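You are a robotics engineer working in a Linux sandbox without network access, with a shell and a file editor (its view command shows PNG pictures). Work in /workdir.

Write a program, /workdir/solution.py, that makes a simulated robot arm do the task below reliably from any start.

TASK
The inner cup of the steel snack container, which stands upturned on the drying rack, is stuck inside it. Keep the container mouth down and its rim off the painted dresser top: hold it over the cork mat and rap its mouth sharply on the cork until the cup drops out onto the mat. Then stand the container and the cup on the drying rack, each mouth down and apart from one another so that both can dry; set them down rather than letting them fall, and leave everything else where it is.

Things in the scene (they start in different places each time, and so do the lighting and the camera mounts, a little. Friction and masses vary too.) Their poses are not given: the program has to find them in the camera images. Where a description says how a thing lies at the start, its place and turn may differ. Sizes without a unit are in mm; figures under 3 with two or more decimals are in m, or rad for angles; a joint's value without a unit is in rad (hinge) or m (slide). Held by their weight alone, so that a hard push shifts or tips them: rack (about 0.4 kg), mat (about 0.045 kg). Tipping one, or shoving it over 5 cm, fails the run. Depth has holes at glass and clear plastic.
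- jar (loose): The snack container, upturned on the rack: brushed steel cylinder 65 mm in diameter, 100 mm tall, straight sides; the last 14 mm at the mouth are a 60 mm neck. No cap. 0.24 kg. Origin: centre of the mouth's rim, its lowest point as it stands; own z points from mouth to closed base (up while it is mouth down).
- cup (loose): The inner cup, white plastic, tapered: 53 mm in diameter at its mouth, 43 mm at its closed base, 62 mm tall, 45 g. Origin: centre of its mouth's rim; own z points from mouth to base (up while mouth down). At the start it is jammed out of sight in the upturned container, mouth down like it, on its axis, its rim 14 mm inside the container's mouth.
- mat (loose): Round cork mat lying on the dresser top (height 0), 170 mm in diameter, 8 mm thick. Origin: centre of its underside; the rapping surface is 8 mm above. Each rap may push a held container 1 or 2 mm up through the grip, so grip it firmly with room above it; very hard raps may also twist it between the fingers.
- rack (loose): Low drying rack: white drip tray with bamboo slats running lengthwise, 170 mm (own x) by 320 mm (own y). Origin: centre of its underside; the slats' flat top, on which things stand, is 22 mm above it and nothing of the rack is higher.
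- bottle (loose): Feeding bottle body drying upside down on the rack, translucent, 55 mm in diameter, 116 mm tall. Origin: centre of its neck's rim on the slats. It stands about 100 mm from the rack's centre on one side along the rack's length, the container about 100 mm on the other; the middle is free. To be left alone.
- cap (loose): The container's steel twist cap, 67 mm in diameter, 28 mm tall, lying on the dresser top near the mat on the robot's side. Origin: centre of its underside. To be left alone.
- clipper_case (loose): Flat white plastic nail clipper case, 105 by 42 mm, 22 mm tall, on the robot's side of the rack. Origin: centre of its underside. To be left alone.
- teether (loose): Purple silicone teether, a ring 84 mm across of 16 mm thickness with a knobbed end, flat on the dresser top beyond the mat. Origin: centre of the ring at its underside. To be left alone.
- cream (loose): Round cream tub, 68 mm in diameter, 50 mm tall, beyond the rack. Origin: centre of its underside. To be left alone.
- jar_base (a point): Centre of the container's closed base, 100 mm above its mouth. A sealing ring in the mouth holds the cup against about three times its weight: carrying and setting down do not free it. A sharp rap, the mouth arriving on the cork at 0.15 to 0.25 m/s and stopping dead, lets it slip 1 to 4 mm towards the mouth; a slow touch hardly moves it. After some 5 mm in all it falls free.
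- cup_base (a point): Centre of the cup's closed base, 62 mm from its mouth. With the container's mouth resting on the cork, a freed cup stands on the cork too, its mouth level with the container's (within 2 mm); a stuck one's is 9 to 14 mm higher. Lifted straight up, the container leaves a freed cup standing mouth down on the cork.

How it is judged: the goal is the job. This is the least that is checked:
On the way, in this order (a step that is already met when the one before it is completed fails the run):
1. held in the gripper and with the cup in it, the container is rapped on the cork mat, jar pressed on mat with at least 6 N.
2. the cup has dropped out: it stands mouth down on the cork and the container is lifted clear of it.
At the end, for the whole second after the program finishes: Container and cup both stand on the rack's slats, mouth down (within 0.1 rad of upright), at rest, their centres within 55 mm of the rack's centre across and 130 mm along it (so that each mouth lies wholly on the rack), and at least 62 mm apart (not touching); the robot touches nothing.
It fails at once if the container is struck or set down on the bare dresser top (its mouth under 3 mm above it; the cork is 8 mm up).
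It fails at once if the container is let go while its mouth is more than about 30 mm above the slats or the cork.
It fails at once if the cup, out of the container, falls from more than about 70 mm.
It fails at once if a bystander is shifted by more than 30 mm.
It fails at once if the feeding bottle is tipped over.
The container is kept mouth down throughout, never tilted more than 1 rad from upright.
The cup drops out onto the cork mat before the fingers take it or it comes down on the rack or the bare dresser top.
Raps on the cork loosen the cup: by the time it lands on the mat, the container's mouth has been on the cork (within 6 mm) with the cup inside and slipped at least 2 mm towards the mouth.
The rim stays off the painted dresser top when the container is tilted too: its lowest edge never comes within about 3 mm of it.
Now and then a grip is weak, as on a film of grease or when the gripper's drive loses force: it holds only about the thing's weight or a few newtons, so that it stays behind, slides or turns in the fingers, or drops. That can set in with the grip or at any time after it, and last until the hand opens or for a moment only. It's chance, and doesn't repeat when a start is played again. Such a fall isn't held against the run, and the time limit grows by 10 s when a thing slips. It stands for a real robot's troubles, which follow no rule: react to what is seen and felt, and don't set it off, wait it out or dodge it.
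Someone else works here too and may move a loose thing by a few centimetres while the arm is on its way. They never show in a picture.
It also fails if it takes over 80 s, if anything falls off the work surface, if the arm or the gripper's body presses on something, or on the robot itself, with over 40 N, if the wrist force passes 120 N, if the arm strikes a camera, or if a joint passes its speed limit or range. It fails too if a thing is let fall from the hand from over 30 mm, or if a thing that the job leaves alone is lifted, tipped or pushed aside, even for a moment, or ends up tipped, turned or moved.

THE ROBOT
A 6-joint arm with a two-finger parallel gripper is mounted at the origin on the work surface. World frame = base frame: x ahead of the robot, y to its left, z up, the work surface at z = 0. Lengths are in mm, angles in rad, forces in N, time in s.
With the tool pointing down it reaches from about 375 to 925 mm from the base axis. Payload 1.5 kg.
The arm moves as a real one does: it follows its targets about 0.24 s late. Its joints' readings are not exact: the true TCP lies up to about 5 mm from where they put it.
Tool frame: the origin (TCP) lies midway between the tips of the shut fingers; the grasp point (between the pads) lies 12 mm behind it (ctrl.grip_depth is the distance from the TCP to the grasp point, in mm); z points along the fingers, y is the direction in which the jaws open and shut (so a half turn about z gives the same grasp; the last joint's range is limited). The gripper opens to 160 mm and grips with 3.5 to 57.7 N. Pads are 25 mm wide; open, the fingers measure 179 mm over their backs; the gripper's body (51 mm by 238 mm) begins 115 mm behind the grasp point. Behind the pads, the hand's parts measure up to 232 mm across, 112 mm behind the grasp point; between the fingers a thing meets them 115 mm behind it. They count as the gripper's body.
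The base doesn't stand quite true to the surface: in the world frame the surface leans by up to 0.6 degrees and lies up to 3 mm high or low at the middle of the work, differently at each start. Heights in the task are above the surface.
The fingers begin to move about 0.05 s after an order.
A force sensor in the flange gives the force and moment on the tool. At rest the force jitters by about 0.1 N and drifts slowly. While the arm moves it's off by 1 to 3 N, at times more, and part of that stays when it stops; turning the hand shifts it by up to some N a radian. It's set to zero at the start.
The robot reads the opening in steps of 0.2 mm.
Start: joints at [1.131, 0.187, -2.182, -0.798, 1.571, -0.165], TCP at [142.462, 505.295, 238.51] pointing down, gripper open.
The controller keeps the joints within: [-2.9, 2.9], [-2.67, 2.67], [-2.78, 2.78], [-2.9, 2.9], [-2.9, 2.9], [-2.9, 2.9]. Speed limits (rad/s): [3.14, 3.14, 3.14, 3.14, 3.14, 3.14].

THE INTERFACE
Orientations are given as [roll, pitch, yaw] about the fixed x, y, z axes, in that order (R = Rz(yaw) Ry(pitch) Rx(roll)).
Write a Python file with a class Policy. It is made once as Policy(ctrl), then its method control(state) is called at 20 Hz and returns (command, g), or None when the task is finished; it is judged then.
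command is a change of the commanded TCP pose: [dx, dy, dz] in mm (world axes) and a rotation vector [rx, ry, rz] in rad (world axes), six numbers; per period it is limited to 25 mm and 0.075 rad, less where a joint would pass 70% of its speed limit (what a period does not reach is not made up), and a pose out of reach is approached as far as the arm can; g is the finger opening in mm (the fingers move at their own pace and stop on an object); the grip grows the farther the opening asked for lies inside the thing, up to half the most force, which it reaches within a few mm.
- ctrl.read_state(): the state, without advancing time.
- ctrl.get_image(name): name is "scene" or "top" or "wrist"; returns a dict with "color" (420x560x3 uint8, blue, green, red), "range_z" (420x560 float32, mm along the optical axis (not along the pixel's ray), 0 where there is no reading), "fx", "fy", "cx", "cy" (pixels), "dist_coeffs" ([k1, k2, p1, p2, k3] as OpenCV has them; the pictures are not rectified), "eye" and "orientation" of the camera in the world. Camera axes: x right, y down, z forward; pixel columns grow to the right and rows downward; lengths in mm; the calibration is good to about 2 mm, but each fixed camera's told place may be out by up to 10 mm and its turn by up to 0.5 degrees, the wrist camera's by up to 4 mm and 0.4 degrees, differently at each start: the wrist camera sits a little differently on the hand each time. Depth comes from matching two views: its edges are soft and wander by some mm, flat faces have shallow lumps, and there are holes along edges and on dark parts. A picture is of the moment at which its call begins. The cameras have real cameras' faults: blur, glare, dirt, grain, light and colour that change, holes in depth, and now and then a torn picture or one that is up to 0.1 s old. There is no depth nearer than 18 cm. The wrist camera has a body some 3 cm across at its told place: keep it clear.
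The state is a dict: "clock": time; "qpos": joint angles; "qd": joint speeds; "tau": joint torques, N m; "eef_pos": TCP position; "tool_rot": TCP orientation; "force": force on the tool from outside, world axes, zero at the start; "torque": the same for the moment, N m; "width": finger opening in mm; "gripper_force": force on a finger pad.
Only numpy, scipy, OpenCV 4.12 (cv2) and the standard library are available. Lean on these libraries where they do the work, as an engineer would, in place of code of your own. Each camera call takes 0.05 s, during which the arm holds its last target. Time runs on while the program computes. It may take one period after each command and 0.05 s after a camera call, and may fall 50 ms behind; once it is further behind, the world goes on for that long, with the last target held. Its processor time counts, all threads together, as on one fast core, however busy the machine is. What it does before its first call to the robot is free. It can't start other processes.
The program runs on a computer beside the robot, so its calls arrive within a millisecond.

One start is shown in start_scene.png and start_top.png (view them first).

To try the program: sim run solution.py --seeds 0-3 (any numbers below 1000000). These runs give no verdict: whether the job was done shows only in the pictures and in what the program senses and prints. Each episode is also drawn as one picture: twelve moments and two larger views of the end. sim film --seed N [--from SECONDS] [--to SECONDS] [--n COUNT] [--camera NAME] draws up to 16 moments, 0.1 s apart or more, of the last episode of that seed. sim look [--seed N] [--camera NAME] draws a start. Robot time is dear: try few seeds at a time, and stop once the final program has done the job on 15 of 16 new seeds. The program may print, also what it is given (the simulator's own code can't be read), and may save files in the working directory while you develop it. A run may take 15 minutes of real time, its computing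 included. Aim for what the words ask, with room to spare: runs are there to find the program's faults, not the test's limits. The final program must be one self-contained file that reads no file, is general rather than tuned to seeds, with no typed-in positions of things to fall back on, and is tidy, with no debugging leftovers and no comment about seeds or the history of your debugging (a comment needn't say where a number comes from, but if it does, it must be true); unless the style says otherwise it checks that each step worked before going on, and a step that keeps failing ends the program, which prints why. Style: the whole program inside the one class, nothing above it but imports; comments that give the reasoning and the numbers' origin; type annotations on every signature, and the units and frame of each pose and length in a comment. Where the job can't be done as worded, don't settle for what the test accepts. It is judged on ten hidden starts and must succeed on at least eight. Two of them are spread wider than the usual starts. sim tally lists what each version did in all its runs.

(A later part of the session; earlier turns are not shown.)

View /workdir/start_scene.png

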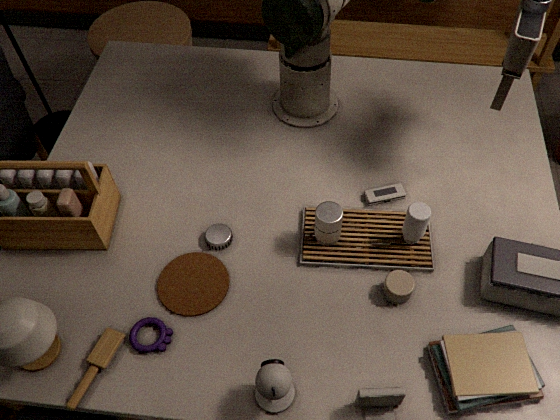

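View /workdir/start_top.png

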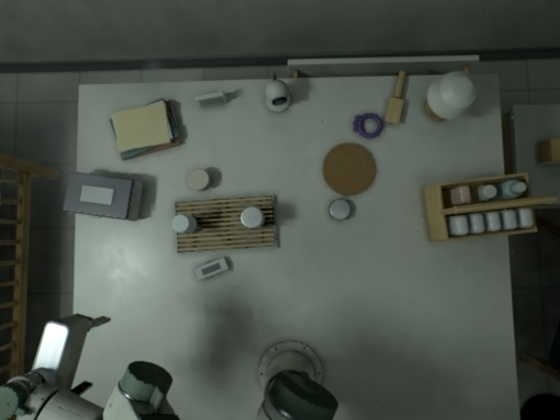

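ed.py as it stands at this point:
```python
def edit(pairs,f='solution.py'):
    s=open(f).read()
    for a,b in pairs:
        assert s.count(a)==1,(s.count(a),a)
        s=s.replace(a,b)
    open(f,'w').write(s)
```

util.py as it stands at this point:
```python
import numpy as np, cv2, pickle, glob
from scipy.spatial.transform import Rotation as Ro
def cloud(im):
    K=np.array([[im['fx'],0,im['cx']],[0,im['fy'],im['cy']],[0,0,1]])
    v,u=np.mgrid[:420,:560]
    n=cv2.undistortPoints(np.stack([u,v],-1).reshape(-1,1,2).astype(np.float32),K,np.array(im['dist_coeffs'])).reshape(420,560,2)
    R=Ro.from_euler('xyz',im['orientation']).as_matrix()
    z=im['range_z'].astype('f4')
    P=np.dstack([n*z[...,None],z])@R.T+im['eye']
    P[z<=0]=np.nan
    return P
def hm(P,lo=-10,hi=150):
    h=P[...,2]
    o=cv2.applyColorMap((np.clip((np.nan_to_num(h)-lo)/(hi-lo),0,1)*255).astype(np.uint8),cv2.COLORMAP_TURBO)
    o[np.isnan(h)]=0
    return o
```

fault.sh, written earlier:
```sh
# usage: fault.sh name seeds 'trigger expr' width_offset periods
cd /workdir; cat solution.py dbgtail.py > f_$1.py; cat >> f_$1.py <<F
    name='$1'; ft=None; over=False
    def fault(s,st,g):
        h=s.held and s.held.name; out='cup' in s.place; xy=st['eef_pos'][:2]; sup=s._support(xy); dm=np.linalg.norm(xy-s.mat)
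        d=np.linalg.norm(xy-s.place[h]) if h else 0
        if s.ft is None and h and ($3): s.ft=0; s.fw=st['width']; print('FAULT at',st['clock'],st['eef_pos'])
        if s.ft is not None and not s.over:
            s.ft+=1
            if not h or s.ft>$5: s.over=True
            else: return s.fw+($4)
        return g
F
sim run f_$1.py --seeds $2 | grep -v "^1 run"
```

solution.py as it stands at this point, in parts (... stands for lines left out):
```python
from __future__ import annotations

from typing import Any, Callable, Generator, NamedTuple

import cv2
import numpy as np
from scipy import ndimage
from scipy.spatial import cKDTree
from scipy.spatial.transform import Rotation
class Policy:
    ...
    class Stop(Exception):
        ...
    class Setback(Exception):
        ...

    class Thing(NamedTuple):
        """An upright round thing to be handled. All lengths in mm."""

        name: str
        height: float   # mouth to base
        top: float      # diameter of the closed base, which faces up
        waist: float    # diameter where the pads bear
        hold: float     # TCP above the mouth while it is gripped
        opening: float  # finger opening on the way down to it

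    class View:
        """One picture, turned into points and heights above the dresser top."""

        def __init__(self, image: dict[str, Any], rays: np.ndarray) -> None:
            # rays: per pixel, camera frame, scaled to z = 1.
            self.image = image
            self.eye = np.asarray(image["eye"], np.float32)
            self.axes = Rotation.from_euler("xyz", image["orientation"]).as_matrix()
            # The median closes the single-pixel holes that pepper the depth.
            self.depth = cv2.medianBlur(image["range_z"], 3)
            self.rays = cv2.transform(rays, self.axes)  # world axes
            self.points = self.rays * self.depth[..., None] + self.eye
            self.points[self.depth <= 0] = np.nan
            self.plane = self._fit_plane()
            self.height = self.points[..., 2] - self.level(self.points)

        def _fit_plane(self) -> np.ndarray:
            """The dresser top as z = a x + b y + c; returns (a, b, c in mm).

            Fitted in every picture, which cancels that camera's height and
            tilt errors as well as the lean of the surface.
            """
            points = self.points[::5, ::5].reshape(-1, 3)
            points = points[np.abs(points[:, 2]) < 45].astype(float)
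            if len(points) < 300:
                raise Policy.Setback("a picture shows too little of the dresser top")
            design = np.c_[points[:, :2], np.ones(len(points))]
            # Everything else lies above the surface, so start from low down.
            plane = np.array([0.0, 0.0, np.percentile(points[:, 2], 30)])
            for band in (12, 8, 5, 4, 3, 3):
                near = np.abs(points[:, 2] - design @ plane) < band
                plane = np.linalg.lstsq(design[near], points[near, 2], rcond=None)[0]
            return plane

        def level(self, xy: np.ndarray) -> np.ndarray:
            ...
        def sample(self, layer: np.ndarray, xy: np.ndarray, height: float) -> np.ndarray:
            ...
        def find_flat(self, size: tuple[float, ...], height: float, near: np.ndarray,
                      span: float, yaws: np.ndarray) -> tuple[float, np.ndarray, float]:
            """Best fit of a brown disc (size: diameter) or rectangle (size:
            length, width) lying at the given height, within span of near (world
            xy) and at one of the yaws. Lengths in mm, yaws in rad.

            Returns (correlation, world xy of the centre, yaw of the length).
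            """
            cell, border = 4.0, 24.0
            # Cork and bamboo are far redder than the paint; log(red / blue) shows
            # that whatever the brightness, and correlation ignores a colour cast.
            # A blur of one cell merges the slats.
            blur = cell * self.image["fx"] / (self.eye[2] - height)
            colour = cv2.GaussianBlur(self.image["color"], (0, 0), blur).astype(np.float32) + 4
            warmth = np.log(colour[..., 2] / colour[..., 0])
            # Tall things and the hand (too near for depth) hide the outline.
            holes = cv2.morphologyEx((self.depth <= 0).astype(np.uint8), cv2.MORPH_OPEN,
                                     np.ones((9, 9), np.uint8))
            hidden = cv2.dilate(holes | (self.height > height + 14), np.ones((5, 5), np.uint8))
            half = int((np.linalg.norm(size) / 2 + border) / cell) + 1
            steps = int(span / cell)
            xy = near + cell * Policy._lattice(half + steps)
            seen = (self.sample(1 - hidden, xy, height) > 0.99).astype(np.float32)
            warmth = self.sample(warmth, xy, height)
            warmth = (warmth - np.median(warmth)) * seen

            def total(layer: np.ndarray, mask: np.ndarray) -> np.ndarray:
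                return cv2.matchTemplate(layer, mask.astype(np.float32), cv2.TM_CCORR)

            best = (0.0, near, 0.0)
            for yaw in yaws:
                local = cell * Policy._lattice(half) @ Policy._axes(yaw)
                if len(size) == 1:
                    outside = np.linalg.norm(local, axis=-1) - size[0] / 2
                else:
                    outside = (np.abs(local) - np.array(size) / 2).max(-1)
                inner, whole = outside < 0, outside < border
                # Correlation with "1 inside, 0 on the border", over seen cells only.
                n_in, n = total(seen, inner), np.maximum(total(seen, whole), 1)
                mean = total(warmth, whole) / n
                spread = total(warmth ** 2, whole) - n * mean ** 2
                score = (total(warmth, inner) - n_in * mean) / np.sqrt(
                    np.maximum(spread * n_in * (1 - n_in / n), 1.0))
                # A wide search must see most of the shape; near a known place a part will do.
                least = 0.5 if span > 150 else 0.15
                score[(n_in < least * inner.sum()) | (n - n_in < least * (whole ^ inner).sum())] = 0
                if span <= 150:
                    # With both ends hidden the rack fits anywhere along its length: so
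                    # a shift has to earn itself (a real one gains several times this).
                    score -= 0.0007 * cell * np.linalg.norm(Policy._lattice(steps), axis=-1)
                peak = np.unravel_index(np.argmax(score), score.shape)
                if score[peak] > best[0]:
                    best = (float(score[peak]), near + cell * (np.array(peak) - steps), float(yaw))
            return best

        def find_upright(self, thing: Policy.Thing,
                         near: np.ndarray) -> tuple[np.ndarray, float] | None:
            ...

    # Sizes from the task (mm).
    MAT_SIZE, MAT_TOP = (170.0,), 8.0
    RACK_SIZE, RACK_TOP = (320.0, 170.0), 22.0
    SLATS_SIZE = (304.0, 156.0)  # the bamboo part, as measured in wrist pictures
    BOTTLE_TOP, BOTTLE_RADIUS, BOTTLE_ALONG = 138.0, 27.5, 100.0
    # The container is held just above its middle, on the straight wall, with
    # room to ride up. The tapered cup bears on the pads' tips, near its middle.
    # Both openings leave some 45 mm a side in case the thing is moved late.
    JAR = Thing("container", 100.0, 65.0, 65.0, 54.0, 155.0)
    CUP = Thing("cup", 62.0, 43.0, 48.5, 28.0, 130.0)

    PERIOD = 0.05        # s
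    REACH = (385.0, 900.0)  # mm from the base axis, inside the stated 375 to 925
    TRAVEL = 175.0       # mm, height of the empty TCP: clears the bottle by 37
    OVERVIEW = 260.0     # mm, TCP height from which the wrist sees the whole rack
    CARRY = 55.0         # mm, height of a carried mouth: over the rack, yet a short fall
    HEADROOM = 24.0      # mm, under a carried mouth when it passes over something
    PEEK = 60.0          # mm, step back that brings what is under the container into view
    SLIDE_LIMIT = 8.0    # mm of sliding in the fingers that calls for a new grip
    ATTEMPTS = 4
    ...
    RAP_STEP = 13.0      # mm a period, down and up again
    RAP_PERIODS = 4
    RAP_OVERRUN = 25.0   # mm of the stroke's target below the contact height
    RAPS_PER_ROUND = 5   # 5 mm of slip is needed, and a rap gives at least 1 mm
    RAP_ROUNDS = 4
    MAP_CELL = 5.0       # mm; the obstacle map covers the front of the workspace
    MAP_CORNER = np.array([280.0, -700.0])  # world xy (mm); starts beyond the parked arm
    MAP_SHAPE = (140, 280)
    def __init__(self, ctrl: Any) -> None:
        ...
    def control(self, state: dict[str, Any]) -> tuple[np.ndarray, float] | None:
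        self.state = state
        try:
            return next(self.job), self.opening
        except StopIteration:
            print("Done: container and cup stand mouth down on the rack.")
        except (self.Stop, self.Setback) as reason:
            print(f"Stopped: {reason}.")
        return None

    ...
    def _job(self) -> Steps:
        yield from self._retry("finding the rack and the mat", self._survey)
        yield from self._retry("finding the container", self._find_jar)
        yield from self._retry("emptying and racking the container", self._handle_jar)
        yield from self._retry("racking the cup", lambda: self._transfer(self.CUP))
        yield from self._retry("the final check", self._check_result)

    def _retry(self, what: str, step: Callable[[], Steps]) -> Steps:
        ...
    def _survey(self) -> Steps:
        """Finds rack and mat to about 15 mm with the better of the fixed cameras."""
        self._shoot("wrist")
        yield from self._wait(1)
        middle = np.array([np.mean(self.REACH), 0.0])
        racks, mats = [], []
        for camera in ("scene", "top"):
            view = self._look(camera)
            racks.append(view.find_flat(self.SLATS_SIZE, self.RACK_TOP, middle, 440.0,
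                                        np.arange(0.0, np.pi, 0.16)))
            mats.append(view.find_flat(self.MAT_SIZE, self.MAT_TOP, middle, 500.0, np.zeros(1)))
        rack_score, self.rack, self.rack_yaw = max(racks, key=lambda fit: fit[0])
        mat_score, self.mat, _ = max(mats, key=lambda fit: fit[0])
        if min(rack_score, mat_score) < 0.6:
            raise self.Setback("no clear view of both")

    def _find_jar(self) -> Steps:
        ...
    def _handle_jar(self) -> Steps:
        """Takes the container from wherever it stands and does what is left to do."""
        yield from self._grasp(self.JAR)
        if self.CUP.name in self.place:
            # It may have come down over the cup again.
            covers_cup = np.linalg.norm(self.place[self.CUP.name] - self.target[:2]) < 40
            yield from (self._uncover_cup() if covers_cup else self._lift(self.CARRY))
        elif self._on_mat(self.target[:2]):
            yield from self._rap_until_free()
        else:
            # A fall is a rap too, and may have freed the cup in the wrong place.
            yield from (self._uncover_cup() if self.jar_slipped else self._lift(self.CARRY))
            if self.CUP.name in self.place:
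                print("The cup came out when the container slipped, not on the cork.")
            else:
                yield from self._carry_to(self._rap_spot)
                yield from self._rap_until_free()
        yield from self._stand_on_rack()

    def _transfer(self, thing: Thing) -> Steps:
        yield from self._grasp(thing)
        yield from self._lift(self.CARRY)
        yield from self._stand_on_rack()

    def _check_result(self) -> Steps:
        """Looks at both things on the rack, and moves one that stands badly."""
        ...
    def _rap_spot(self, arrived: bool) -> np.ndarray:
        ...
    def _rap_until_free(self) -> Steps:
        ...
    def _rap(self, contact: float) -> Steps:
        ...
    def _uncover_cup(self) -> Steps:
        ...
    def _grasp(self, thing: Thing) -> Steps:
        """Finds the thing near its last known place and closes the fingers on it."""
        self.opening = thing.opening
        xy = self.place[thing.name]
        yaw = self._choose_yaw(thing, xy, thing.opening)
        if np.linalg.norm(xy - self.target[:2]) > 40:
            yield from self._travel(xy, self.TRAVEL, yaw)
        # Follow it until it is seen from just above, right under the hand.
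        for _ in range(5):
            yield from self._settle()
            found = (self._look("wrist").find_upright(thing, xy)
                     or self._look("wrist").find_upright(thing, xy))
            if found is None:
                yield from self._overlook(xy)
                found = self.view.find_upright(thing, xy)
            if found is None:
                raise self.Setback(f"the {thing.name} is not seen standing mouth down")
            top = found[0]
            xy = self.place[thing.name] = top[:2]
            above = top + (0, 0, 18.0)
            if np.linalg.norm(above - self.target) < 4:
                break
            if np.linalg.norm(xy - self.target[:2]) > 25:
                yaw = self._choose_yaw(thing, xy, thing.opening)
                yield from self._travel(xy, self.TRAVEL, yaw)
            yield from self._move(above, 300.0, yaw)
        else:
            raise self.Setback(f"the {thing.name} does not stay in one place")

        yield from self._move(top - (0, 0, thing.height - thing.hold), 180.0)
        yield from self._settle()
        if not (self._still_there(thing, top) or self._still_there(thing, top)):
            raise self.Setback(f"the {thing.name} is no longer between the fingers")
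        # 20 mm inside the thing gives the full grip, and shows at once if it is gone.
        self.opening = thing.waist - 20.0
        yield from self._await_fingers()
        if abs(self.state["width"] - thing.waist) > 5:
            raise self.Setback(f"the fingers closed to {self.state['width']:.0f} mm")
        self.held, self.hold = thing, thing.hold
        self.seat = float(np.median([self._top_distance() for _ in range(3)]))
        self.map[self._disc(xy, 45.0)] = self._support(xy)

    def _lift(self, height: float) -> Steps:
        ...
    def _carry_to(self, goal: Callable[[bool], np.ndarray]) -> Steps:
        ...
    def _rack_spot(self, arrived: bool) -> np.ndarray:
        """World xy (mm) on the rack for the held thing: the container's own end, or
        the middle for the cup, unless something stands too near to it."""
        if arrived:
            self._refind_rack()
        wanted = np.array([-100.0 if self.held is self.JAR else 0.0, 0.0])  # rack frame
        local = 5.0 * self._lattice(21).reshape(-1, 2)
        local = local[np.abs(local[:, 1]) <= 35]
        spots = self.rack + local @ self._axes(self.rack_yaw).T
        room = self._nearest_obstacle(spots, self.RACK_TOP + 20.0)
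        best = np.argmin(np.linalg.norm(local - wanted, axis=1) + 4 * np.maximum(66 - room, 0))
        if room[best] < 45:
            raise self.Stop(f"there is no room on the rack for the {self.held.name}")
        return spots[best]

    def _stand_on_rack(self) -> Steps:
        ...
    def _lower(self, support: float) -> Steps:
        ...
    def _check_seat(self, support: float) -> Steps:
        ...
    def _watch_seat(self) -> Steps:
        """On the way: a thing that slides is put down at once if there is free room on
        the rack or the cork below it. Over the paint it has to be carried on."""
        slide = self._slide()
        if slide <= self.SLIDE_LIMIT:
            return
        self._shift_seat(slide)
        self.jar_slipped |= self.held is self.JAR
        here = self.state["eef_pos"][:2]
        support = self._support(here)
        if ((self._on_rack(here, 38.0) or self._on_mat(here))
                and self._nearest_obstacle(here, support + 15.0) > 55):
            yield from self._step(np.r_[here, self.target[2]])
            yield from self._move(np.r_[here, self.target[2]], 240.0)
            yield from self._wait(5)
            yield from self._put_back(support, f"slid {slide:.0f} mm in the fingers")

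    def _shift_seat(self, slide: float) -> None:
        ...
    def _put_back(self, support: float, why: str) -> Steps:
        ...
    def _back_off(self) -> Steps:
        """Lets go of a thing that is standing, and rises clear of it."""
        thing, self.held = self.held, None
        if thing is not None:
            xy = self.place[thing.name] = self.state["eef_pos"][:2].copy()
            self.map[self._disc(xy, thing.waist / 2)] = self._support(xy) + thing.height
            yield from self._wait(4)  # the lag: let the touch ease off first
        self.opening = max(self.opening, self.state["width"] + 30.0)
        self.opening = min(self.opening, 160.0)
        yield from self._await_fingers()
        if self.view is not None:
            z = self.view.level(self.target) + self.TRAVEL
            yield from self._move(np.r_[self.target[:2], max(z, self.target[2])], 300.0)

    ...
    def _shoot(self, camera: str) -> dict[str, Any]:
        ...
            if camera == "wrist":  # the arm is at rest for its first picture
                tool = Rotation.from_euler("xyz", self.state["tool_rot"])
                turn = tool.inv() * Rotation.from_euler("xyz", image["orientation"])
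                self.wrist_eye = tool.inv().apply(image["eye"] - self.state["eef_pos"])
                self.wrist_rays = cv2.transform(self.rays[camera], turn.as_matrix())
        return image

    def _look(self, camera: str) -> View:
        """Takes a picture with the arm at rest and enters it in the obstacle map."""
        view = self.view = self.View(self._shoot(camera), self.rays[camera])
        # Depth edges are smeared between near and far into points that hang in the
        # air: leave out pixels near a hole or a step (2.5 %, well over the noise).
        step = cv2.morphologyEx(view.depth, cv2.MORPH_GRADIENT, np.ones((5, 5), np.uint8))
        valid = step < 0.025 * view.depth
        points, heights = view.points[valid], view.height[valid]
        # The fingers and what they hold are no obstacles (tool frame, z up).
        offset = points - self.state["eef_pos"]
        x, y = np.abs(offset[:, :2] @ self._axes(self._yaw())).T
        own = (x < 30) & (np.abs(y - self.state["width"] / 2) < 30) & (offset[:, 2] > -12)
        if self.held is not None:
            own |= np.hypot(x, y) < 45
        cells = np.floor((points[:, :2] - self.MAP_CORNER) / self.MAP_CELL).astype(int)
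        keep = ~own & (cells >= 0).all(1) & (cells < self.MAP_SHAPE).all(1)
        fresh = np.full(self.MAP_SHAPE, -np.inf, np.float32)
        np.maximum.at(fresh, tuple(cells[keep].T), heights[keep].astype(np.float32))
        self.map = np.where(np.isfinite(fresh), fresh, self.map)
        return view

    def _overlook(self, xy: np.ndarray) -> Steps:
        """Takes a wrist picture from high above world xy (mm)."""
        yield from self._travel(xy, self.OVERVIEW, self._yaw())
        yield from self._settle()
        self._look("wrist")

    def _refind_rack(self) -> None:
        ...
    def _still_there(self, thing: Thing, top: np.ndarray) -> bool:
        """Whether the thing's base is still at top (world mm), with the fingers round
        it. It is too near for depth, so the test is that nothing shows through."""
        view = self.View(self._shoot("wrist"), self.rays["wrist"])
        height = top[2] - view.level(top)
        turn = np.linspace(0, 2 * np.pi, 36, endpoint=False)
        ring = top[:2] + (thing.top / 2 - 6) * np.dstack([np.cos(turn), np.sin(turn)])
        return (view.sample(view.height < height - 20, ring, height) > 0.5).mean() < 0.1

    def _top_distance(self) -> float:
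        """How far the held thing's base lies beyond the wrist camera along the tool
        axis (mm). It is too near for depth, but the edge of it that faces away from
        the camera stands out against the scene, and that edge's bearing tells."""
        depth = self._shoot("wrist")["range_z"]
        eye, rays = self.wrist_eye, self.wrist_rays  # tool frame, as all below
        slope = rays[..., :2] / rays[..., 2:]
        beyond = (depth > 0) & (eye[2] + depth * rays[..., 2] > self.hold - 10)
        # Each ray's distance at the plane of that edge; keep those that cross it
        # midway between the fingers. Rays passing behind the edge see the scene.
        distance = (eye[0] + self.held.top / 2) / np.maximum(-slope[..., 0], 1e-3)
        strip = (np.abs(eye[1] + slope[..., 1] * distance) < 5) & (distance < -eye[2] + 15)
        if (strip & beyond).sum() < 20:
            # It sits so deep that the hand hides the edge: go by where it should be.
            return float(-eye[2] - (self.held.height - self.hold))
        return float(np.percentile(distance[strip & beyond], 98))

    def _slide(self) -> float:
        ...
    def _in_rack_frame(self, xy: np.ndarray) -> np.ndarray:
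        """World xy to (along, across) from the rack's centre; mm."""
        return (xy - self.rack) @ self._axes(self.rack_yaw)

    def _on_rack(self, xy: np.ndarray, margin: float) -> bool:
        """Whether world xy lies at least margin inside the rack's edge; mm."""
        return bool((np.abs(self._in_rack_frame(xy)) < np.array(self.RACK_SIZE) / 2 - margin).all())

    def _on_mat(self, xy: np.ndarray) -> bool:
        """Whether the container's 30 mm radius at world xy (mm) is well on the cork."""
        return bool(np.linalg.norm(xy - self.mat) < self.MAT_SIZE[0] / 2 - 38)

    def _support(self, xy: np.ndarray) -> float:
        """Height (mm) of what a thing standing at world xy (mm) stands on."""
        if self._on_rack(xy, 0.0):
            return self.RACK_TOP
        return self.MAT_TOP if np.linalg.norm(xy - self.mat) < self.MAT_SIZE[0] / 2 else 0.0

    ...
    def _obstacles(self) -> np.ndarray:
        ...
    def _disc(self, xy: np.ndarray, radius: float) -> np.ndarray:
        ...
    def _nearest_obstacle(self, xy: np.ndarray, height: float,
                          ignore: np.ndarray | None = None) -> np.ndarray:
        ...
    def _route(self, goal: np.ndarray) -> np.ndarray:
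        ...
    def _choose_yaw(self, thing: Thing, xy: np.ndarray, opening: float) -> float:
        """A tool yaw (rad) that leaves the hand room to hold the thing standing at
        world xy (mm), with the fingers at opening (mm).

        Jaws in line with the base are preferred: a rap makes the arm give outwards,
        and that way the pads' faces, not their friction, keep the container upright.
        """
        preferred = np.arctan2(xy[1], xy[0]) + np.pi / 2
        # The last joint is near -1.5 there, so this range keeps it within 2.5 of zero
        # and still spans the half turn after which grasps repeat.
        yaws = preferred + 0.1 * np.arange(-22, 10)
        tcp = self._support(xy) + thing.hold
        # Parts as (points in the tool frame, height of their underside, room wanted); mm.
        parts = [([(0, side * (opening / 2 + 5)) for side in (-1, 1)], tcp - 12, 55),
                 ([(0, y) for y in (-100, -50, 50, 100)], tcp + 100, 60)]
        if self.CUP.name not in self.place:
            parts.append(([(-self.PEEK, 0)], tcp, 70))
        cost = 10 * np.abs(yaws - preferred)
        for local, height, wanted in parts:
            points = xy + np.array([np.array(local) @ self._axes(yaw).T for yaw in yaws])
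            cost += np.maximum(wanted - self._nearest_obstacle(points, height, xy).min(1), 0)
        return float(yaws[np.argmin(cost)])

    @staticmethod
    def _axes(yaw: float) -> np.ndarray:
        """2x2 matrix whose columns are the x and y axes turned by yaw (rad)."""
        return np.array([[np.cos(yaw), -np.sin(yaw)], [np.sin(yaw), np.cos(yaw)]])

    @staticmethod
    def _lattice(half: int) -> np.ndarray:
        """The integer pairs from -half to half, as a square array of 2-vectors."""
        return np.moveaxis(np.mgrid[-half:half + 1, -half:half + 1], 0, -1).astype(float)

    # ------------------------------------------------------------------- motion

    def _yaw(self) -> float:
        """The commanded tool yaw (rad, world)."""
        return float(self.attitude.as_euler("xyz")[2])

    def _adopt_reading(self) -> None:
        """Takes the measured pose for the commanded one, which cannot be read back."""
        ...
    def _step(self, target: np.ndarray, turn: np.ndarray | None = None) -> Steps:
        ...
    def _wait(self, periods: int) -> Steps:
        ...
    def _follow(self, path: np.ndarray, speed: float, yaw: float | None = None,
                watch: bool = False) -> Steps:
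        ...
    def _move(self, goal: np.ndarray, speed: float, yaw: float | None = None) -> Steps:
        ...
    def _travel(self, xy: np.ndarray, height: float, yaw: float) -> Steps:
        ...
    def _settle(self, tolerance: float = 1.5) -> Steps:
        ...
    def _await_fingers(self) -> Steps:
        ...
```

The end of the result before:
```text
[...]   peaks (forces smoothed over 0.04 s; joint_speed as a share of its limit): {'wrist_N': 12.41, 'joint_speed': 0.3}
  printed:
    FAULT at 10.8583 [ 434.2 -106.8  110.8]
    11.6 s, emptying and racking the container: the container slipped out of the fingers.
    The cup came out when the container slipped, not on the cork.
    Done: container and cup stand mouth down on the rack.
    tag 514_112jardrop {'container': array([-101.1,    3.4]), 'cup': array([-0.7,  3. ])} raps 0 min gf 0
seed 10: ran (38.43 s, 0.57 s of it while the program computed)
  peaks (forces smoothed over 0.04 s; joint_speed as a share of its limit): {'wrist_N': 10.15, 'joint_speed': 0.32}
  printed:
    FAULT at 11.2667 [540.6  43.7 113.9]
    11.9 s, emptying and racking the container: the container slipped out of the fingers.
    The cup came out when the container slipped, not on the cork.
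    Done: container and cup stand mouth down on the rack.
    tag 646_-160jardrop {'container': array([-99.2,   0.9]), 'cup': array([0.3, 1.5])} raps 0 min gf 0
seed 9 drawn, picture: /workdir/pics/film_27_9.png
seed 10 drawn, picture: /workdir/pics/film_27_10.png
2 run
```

```bash
cd /workdir; cat data/r_*weak.txt data/r_*stay.txt data/r_514_112jardrop.txt | grep -v flat; sim film --seed 9 --from 10.8 --to 20 --n 16
```

View /workdir/pics/film_25_8.png

```text
  up container (array([497. ,   2.2, 122.3]), 'h 122.6 tilt 0.006')
  up container (array([497.6,   1.7, 122.8]), 'h 122.6 tilt 0.007')
  up container (array([497.4,   1.7, 122.8]), 'h 122.6 tilt 0.004')
3.7-7.7 grasp container [497.4   1.7  76.8] w 64.8 gf 29 seat 155.5 yaw 1.58
8.5 route [497.4   1.7 109.2 510.  130.8 108.4 522.5 260.  107.5] hmax 55 room 156
10.6 route [522.5 260.  109.  526.9 258.5 109.  534.5 256.  109. ] hmax 55 room 213
11.3 lower (8.0,) hold 54.7 F 8.6 [534.5 256.   62.7]
12.9 rap contact 62.7->58.3 F 21 vmax 206
14.2 rap contact 58.3->53.6 F 20 vmax 212
15.0 rap contact 53.6->48.7 F 20 vmax 213
16.0 rap contact 48.7->43.5 F 22 vmax 213
16.9 rap contact 43.5->38.4 F 23 vmax 211
  up cup (array([532. , 257. ,  70.2]), 'h 70.5 tilt 0.008')
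19.6 route [560.4 201.9 125.5 546.1  60.9  86.1 495.3  -7.1  86.6] hmax 95 room 93
21.8 lower (22.0,) hold 30.6 F 8.7 [495.3  -7.1  52.7]
  up cup (array([532. , 257.3,  70.3]), 'h 70.4 tilt 0.016')
  up cup (array([531.8, 257.4,  70.4]), 'h 70.4 tilt 0.008')
24.6-28.9 grasp cup [531.8 257.4  36.4] w 47.0 gf 29 seat 165.4 yaw 2.02
29.8 route [ 531.8  257.4   83.   393.3   45.6   84.5  469.3 -104.8   85. ] hmax 57 room 59
33.0 lower (22.0,) hold 28.4 F 12.3 [ 469.3 -104.8   50.9]
  up container (array([496.9,  -5.5, 122.3]), 'h 122.6 tilt 0.005')
  up cup (array([ 470.2, -104.8,   85. ]), 'h 84.5 tilt 0.004')
  up container (array([ 450.3, -196.3,  120.7]), 'h 122.0 tilt 0.010')
  up container (array([ 451.4, -198.1,  119.9]), 'h 121.9 tilt 0.000')
  up container (array([ 451.3, -197.4,  119.7]), 'h 121.9 tilt 0.003')
3.7-7.7 grasp container [ 451.3 -197.4   73.7] w 65.3 gf 29 seat 153.7 yaw 1.16
  8.49 slide 31.9
  8.49 slide 31.9
8.5 lower (22.0,) hold 46.9 F 0.5 [ 451.3 -197.4   66.7]
  up container (array([ 451.5, -197.7,  119.9]), 'h 121.9 tilt 0.001')
  up container (array([ 451.8, -197.6,  119.6]), 'h 121.8 tilt 0.003')
13.2-16.4 grasp container [ 451.8 -197.6   73.6] w 65.3 gf 29 seat 153.7 yaw 1.16
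  up cup None
  up cup None
18.6 route [ 427.7 -252.5  159.8  654.2   54.4  108.5  658.5  228.   109.5] hmax 106 room 72
22.9 lower (8.0,) hold 54.2 F 2.9 [658.5 228.   64.3]
24.4 rap contact 64.3->61.8 F 47 vmax 214
25.7 rap contact 61.8->60.2 F 45 vmax 218
26.5 rap contact 60.2->58.1 F 44 vmax 219
27.3 rap contact 58.1->56.0 F 44 vmax 221
28.1 rap contact 56.0->53.8 F 44 vmax 222
  up cup (array([658.6, 228.5,  72.1]), 'h 70.0 tilt 0.012')
30.6 route [ 678.1  171.3  140.3  641.9    2.1   99.1  461.5 -203.1   97. ] hmax 97 room 68
34.1 lower (22.0,) hold 44.1 F 9.4 [ 461.5 -203.1   63.6]
  up cup (array([658.4, 229.2,  72.2]), 'h 70.0 tilt 0.005')
  up cup (array([657.9, 228.3,  72.1]), 'h 70.0 tilt 0.004')
36.9-41.8 grasp cup [657.9 228.3  38.1] w 46.8 gf 29 seat 166.4 yaw 1.90
42.7 route [ 657.9  228.3   85.1  630.5  -29.4   83.1  478.5 -100.    82. ] hmax 57 room 69
46.0 lower (22.0,) hold 28.0 F 10.8 [ 478.5 -100.    48.2]
  up container (array([ 462.1, -203.2,  120.6]), 'h 122.0 tilt 0.004')
  up cup (array([ 480.6, -100.2,   83.1]), 'h 83.9 tilt 0.006')
  up container (array([485.3, 214.3, 122.7]), 'h 122.6 tilt 0.004')
  up container (array([485.8, 215.6, 122.6]), 'h 122.5 tilt 0.001')
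  up container (array([485.7, 215.3, 122.7]), 'h 122.6 tilt 0.002')
3.2-7.7 grasp container [485.7 215.3  76.7] w 65.3 gf 29 seat 154.6 yaw 1.99
8.5 route [ 485.7  215.3  109.1  398.7  -32.2  109.6  562.5 -208.   109. ] hmax 56 room 97
  11.06 slide 50.7
  11.36 slide 7.4
  up container (array([ 490.1, -152. ,  101.8]), 'h 100.4 tilt 0.006')
  up container (array([ 490.3, -153. ,  101.7]), 'h 100.4 tilt 0.001')
12.5-16.1 grasp container [ 490.3 -153.    55.7] w 65.3 gf 29 seat 153.0 yaw 1.27
  up cup (array([ 491.4, -152.3,   63.9]), 'h 62.5 tilt 0.003')
18.2 route [ 472.5 -210.3  142.8  363.  -158.   110.8  499.6  210.9  109.4] hmax 89 room 78
22.4 lower (22.0,) hold 54.5 F 5.7 [499.6 210.9  76.6]
  up cup (array([ 491.3, -152.9,   63.6]), 'h 62.3 tilt 0.011')
  up cup (array([ 490.7, -153.3,   63.6]), 'h 62.3 tilt 0.005')
25.2-30.5 grasp cup [ 490.7 -153.3   29.6] w 46.5 gf 29 seat 165.7 yaw 0.97
31.5 route [ 490.7 -153.3   84.3  402.7   12.6   83.8  514.5  112.    83.1] hmax 56 room 66
34.2 lower (22.0,) hold 28.6 F 6.6 [514.5 112.   50.9]
  up container (array([502.8, 212.5, 122.7]), 'h 122.6 tilt 0.002')
  up cup (array([517.4, 113.1,  84.8]), 'h 84.6 tilt 0.022')
picture: /workdir/pics/part_0_9.png
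```

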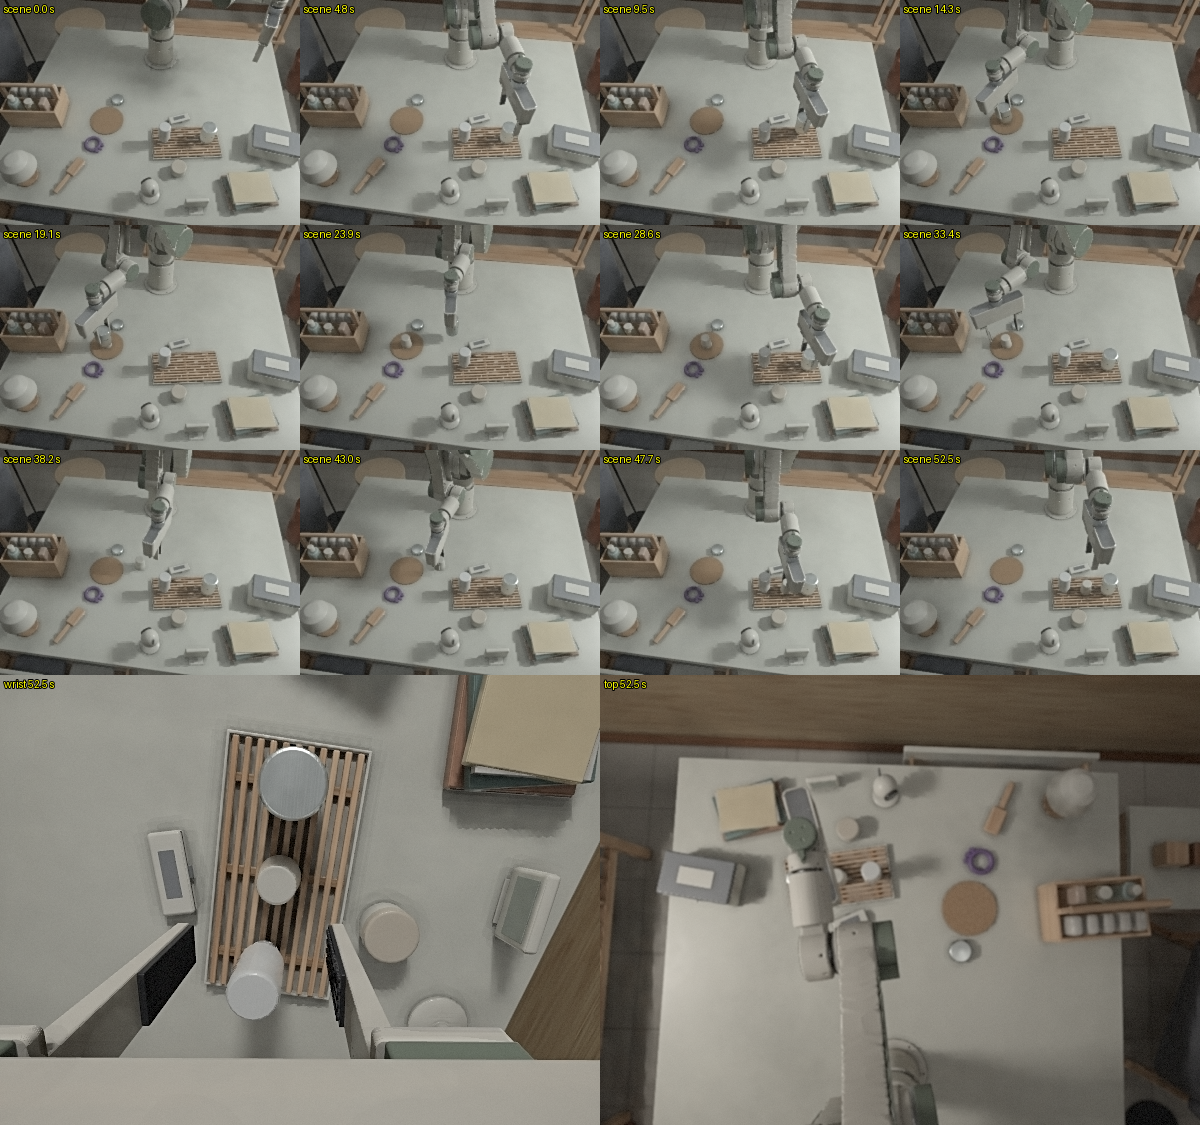

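```bash
cd /workdir; cat > e4.py <<'E'
from ed import edit
edit([
('''            self.plane = self._fit_plane()
''','''            self.plane = self._fit_plane()
''' ) ,
('''                raise Policy.Setback("a picture shows too little of the dresser top")
''','''                raise Policy.Stop("the camera sees too little of the dresser top")
'''),
('''            # Tall things and the hand (too near for depth) hide the outline.
''','''            # Leave out tall things, the hand (too near for depth) and the floor.
'''),
('''            hidden = cv2.dilate(holes | (self.height > height + 14), np.ones((5, 5), np.uint8))
''','''            hidden = cv2.dilate(holes | (self.height > height + 14) | (self.height < -30),
                                np.ones((5, 5), np.uint8))
'''),
('''                    # With both ends hidden the rack fits anywhere along its length: so
                    # a shift has to earn itself (a real one gains several times this).
''','''                    # With both ends hidden the rack fits anywhere along its length,
                    # so a small toll per mm favours the place it was last seen at.
'''),
('62.0, 43.0, 48.5, 28.0','62.0, 43.0, 46.5, 28.0'),
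("# diameter where the pads bear","# finger opening while it is gripped"),
("The tapered cup bears on the pads' tips, near its middle.","The tapered cup is held near its middle too."),
('''        yield from self._retry("racking the cup", lambda: self._transfer(self.CUP))
''','''        yield from self._retry("racking the cup", self._handle_cup)
'''),
('''    def _transfer(self, thing: Thing) -> Steps:
''','''    def _handle_cup(self) -> Steps:
        yield from self._transfer(self.CUP)

    def _transfer(self, thing: Thing) -> Steps:
        """Moves the thing from wherever it stands to its place on the rack."""
'''),
('self.RACK_TOP, middle, 440.0,','self.RACK_TOP, middle, 500.0,'),
('''        elif self._on_mat(self.target[:2]):''','''        elif self._on_mat(self.target[:2], 30.0):'''),
('''(self._on_rack(here, 38.0) or self._on_mat(here))''','''(self._on_rack(here, 40.0) or self._on_mat(here, 45.0))'''),
('''    def _on_mat(self, xy: np.ndarray) -> bool:
        """Whether the container's 30 mm radius at world xy (mm) is well on the cork."""
        return bool(np.linalg.norm(xy - self.mat) < self.MAT_SIZE[0] / 2 - 38)
''','''    def _on_mat(self, xy: np.ndarray, margin: float) -> bool:
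        """Whether world xy lies at least margin inside the mat's edge; mm."""
        return bool(np.linalg.norm(xy - self.mat) < self.MAT_SIZE[0] / 2 - margin)
'''),
('if np.linalg.norm(xy - self.mat) < self.MAT_SIZE[0] / 2 else 0.0','if self._on_mat(xy, 0.0) else 0.0'),
('"The cup came out when the container slipped, not on the cork."','"Not as asked: the cup came out when the container slipped, unrapped."'),
('''        self.opening = thing.opening
        xy = self.place[thing.name]
''','''        xy = self.place[thing.name]
'''),
('''        if np.linalg.norm(xy - self.target[:2]) > 40:
            yield from self._travel(xy, self.TRAVEL, yaw)
''','''        self.opening = thing.opening
        yield from self._travel(xy, self.TRAVEL, yaw)
'''),
('''                found = self.view.find_upright(thing, xy)
            if found is None:''','''                found = self.view.find_upright(thing, xy)
                self.opening = thing.opening
            if found is None:'''),
('''        self.seat = float(np.median([self._top_distance() for _ in range(3)]))
''','''        # Holes in the depth can only make it read short, which would pass for a slide later.
        self.seat = max(float(np.median([self._top_distance() for _ in range(3)])),
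                        self._nominal_distance() - 3.0)
'''),
('''            return float(-eye[2] - (self.held.height - self.hold))
        return float(np.percentile(distance[strip & beyond], 98))
''','''            return self._nominal_distance()
        return float(np.percentile(distance[strip & beyond], 98))

    def _nominal_distance(self) -> float:
        """What _top_distance() should be, going by the sizes alone (mm)."""
        return float(-self.wrist_eye[2] - (self.held.height - self.hold))
'''),
('''        best = np.argmin(np.linalg.norm(local - wanted, axis=1) + 4 * np.maximum(66 - room, 0))
''','''        # 66 mm is about what the cup has, midway between container and bottle.
        shortfall = np.maximum(66 - room, 0) + np.maximum(self.REACH[0] - np.hypot(*spots.T), 0)
        best = np.argmin(np.linalg.norm(local - wanted, axis=1) + 4 * shortfall)
'''),
('''        view = self.view = self.View(self._shoot(camera), self.rays[camera])
''','''        view = self.view = self._view(camera)
'''),
('''        view = self.View(self._shoot("wrist"), self.rays["wrist"])
''','''        view = self._view("wrist")
'''),
('''    def _look(self''','''    def _view(self, camera: str) -> View:
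        """A usable picture; a spoilt one is taken again, twice at most."""
        for _ in range(2):
            with suppress(self.Stop):
                return self.View(self._shoot(camera), self.rays[camera])
        return self.View(self._shoot(camera), self.rays[camera])

    def _look(self'''),
('from typing import','from contextlib import suppress\nfrom typing import'),
('''        """Takes a wrist picture from high above world xy (mm)."""
        yield from self._travel(xy, self.OVERVIEW, self._yaw())
        yield from self._settle()
''','''        """Takes a wrist picture from high above world xy (mm), with the fingers wide
        open and to either side of the rack, so that they hide nothing on it."""
        self.opening = self.WIDEST
        yaws = self._yaws(xy)
        yield from self._travel(xy, self.OVERVIEW, yaws[np.argmin(np.abs(np.sin(yaws - self.rack_yaw)))])
        # Once at rest after a long move the arm reads what it was told, to under 1 mm.
        yield from self._wait(14)
        self._adopt_reading()
'''),
('''        self.opening = max(self.opening, self.state["width"] + 30.0)
        self.opening = min(self.opening, 160.0)
''','''        self.opening = min(max(self.opening, self.state["width"] + 30.0), self.WIDEST)
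'''),
('''    TRAVEL = ''','''    WIDEST = 160.0       # mm, finger opening
    TRAVEL = '''),
('''        preferred = np.arctan2(xy[1], xy[0]) + np.pi / 2
        # The last joint is near -1.5 there, so this range keeps it within 2.5 of zero
        # and still spans the half turn after which grasps repeat.
        yaws = preferred + 0.1 * np.arange(-22, 10)
''','''        preferred = np.arctan2(xy[1], xy[0]) + np.pi / 2
        yaws = self._yaws(xy)
'''),
('''    @staticmethod
    def _axes(''','''    @staticmethod
    def _yaws(xy: np.ndarray) -> np.ndarray:
        """The tool yaws (rad) on offer at world xy (mm): a half turn, after which grasps
        repeat, placed to keep the last joint between -2.6 and 0.7 (its limit is 2.9)."""
        return np.arctan2(xy[1], xy[0]) + np.pi / 2 + 0.1 * np.arange(-23, 9)

    @staticmethod
    def _axes('''),
('except (self.Stop, self.Setback) as reason','except self.Stop as reason'),
('''        if self.view is not None:
            z = self.view.level(self.target) + self.TRAVEL
            yield from self._move(np.r_[self.target[:2], max(z, self.target[2])], 300.0)
''','''        z = self.view.level(self.target) + self.TRAVEL
        yield from self._move(np.r_[self.target[:2], max(z, self.target[2])], 300.0)
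'''),
])
E
python3 e4.py; cat > t2.py <<'E'
from util import *
from solution import Policy as P
class C:
    def get_image(s,n): return s.im
    def read_state(s): return s.st
log,ims,m=pickle.load(open('data/r_430_124.pkl','rb')); c=C(); c.st=log[0]; p=P(c)
t,n,im,st=ims[3]; c.im=dict(im,range_z=im['range_z'].astype('f4')); p.state=st; v=p._look(n); print(n,st['eef_pos'])
for L in (288,296,304,312,320): print(L,['%.3f'%v.find_flat((L,W),22,np.array([430.,124]),20,[1.44,1.46,1.48,1.5])[0] for W in (140,148,156,164,172)])
E
python3 t2.py; rm data/r_*
bash fault.sh blip 12 "h=='container' and not out and d>15" 0.6 1 | grep -v drawn; bash fault.sh blip2 13 "h=='container' and out and dm>140" 0.6 1| grep -v drawn; bash fault.sh cupweak 14 "h=='cup'" 1.5 9999| grep -v drawn;  bash fault.sh matdrop 15 "h=='container' and dm<25" 3 4| grep -v drawn;  bash fault.sh cuprack 16 "h=='cup' and s._on_rack(xy,25)" 4 3| grep -v drawn; grep -E "slide|lower" data/r_*.txt
```

```text
wrist [ 522.71429851 -258.26077567  116.5521662 ]
288 ['0.000', '0.000', '0.000', '0.000', '0.000']
296 ['0.000', '0.000', '0.000', '0.000', '0.000']
304 ['0.000', '0.000', '0.000', '0.000', '0.000']
312 ['0.000', '0.000', '0.000', '0.000', '0.000']
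320 ['0.000', '0.000', '0.000', '0.000', '0.000']
seed 12: ran (45.02 s, 0.52 s of it while the program computed)
  peaks (forces smoothed over 0.04 s; joint_speed as a share of its limit): {'wrist_N': 39.55, 'joint_speed': 0.29}
  printed:
    FAULT at 8.7833 [536.7 370.5 115.4]
    Done: container and cup stand mouth down on the rack.
    tag 542_276blip {'container': array([-100.4,    0.7]), 'cup': array([4.6, 0.1])} raps 5 min gf 29
seed 13: ran (39.3 s, 0.4 s of it while the program computed)
  peaks (forces smoothed over 0.04 s; joint_speed as a share of its limit): {'wrist_N': 35.85, 'joint_speed': 0.35}
  printed:
    FAULT at 20.0083 [540.6 156.3 103.6]
    Done: container and cup stand mouth down on the rack.
    tag 570_-108blip2 {'container': array([-101.5,    4.3]), 'cup': array([-0.5,  4.2])} raps 5 min gf 6
seed 14: ran (49.79 s, 0.49 s of it while the program computed)
  peaks (forces smoothed over 0.04 s; joint_speed as a share of its limit): {'wrist_N': 32.66, 'joint_speed': 0.45}
  printed:
    FAULT at 29.7167 [ 646.3 -243.4   41.5]
    35.0 s, racking the cup: the cup slid 43 mm in the fingers.
    Done: container and cup stand mouth down on the rack.
    tag 446_120cupweak {'container': array([-93.1,   2.6]), 'cup': array([ 3.6, -2.3])} raps 5 min gf 0
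seed 15: ran (47.77 s, 0.47 s of it while the program computed)
  peaks (forces smoothed over 0.04 s; joint_speed as a share of its limit): {'wrist_N': 29.53, 'joint_speed': 0.28}
  printed:
    FAULT at 11.4333 [ 636.6 -141.8  114.9]
    11.9 s, emptying and racking the container: the container slipped out of the fingers.
    Done: container and cup stand mouth down on the rack.
    tag 426_280matdrop {'container': array([-102.1,   -5.3]), 'cup': array([ 0.7, -3.5])} raps 5 min gf 0
seed 16: ran (48.98 s, 0.47 s of it while the program computed)
  peaks (forces smoothed over 0.04 s; joint_speed as a share of its limit): {'wrist_N': 41.32, 'joint_speed': 0.36}
  printed:
    FAULT at 36.45 [ 598.8 -189.    90.3]
    37.0 s, racking the cup: the cup slipped out of the fingers.
    Done: container and cup stand mouth down on the rack.
    tag 654_-192cuprack {'container': array([-98. ,  -1.8]), 'cup': array([ 4.2, -1.6])} raps 5 min gf 0
data/r_426_280matdrop.txt:  11.53 slide 41.4
data/r_426_280matdrop.txt:16.6 lower (8.0,) hold 54.2 F 10.1 [ 639.2 -152.4   63.9]
data/r_426_280matdrop.txt:  24.63 slide 4.0
data/r_426_280matdrop.txt:  26.03 slide 4.0
data/r_426_280matdrop.txt:  26.53 slide 4.0
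data/r_426_280matdrop.txt:  27.03 slide 4.0
data/r_426_280matdrop.txt:  28.53 slide 4.0
data/r_426_280matdrop.txt:28.5 lower (22.0,) hold 43.9 F 1.8 [455.2 379.8  71. ]
data/r_426_280matdrop.txt:41.5 lower (22.0,) hold 28.3 F 4.8 [426.5 280.   54.1]
data/r_446_120cupweak.txt:11.1 lower (8.0,) hold 54.3 F 5.3 [ 646.5 -244.    67.7]
data/r_446_120cupweak.txt:22.3 lower (22.0,) hold 44.1 F 3.9 [461.3  25.8  68.5]
data/r_446_120cupweak.txt:  30.57 slide 43.1
data/r_446_120cupweak.txt:  30.57 slide 43.1
data/r_446_120cupweak.txt:30.6 lower (8.0,) hold 22.1 F 4.1 [ 646.  -243.    35.5]
data/r_446_120cupweak.txt:44.1 lower (22.0,) hold 28.0 F 14.6 [446.5 124.   51.9]
data/r_542_276blip.txt:12.5 lower (8.0,) hold 53.6 F 9.2 [ 538.5 -124.    69.5]
data/r_542_276blip.txt:25.2 lower (22.0,) hold 44.9 F 2.0 [563.4 373.8  73. ]
data/r_542_276blip.txt:38.8 lower (22.0,) hold 28.2 F 10.6 [541.5 271.1  56.3]
data/r_570_-108blip2.txt:11.1 lower (8.0,) hold 54.2 F 5.8 [478.5 296.   66. ]
data/r_570_-108blip2.txt:21.2 lower (22.0,) hold 45.9 F 4.1 [587.5  -9.5  70.4]
data/r_570_-108blip2.txt:33.8 lower (22.0,) hold 28.5 F 10.8 [ 570.5 -108.    52.8]
data/r_654_-192cuprack.txt:13.2 lower (8.0,) hold 53.7 F 12.0 [502.5 144.   68.1]
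data/r_654_-192cuprack.txt:  22.25 slide 4.0
data/r_654_-192cuprack.txt:24.6 lower (22.0,) hold 44.8 F 5.2 [ 645.4 -291.6   75.6]
data/r_654_-192cuprack.txt:  36.55 slide 27.3
data/r_654_-192cuprack.txt:43.4 lower (22.0,) hold 28.1 F 6.9 [ 655.  -187.    58.3]
```

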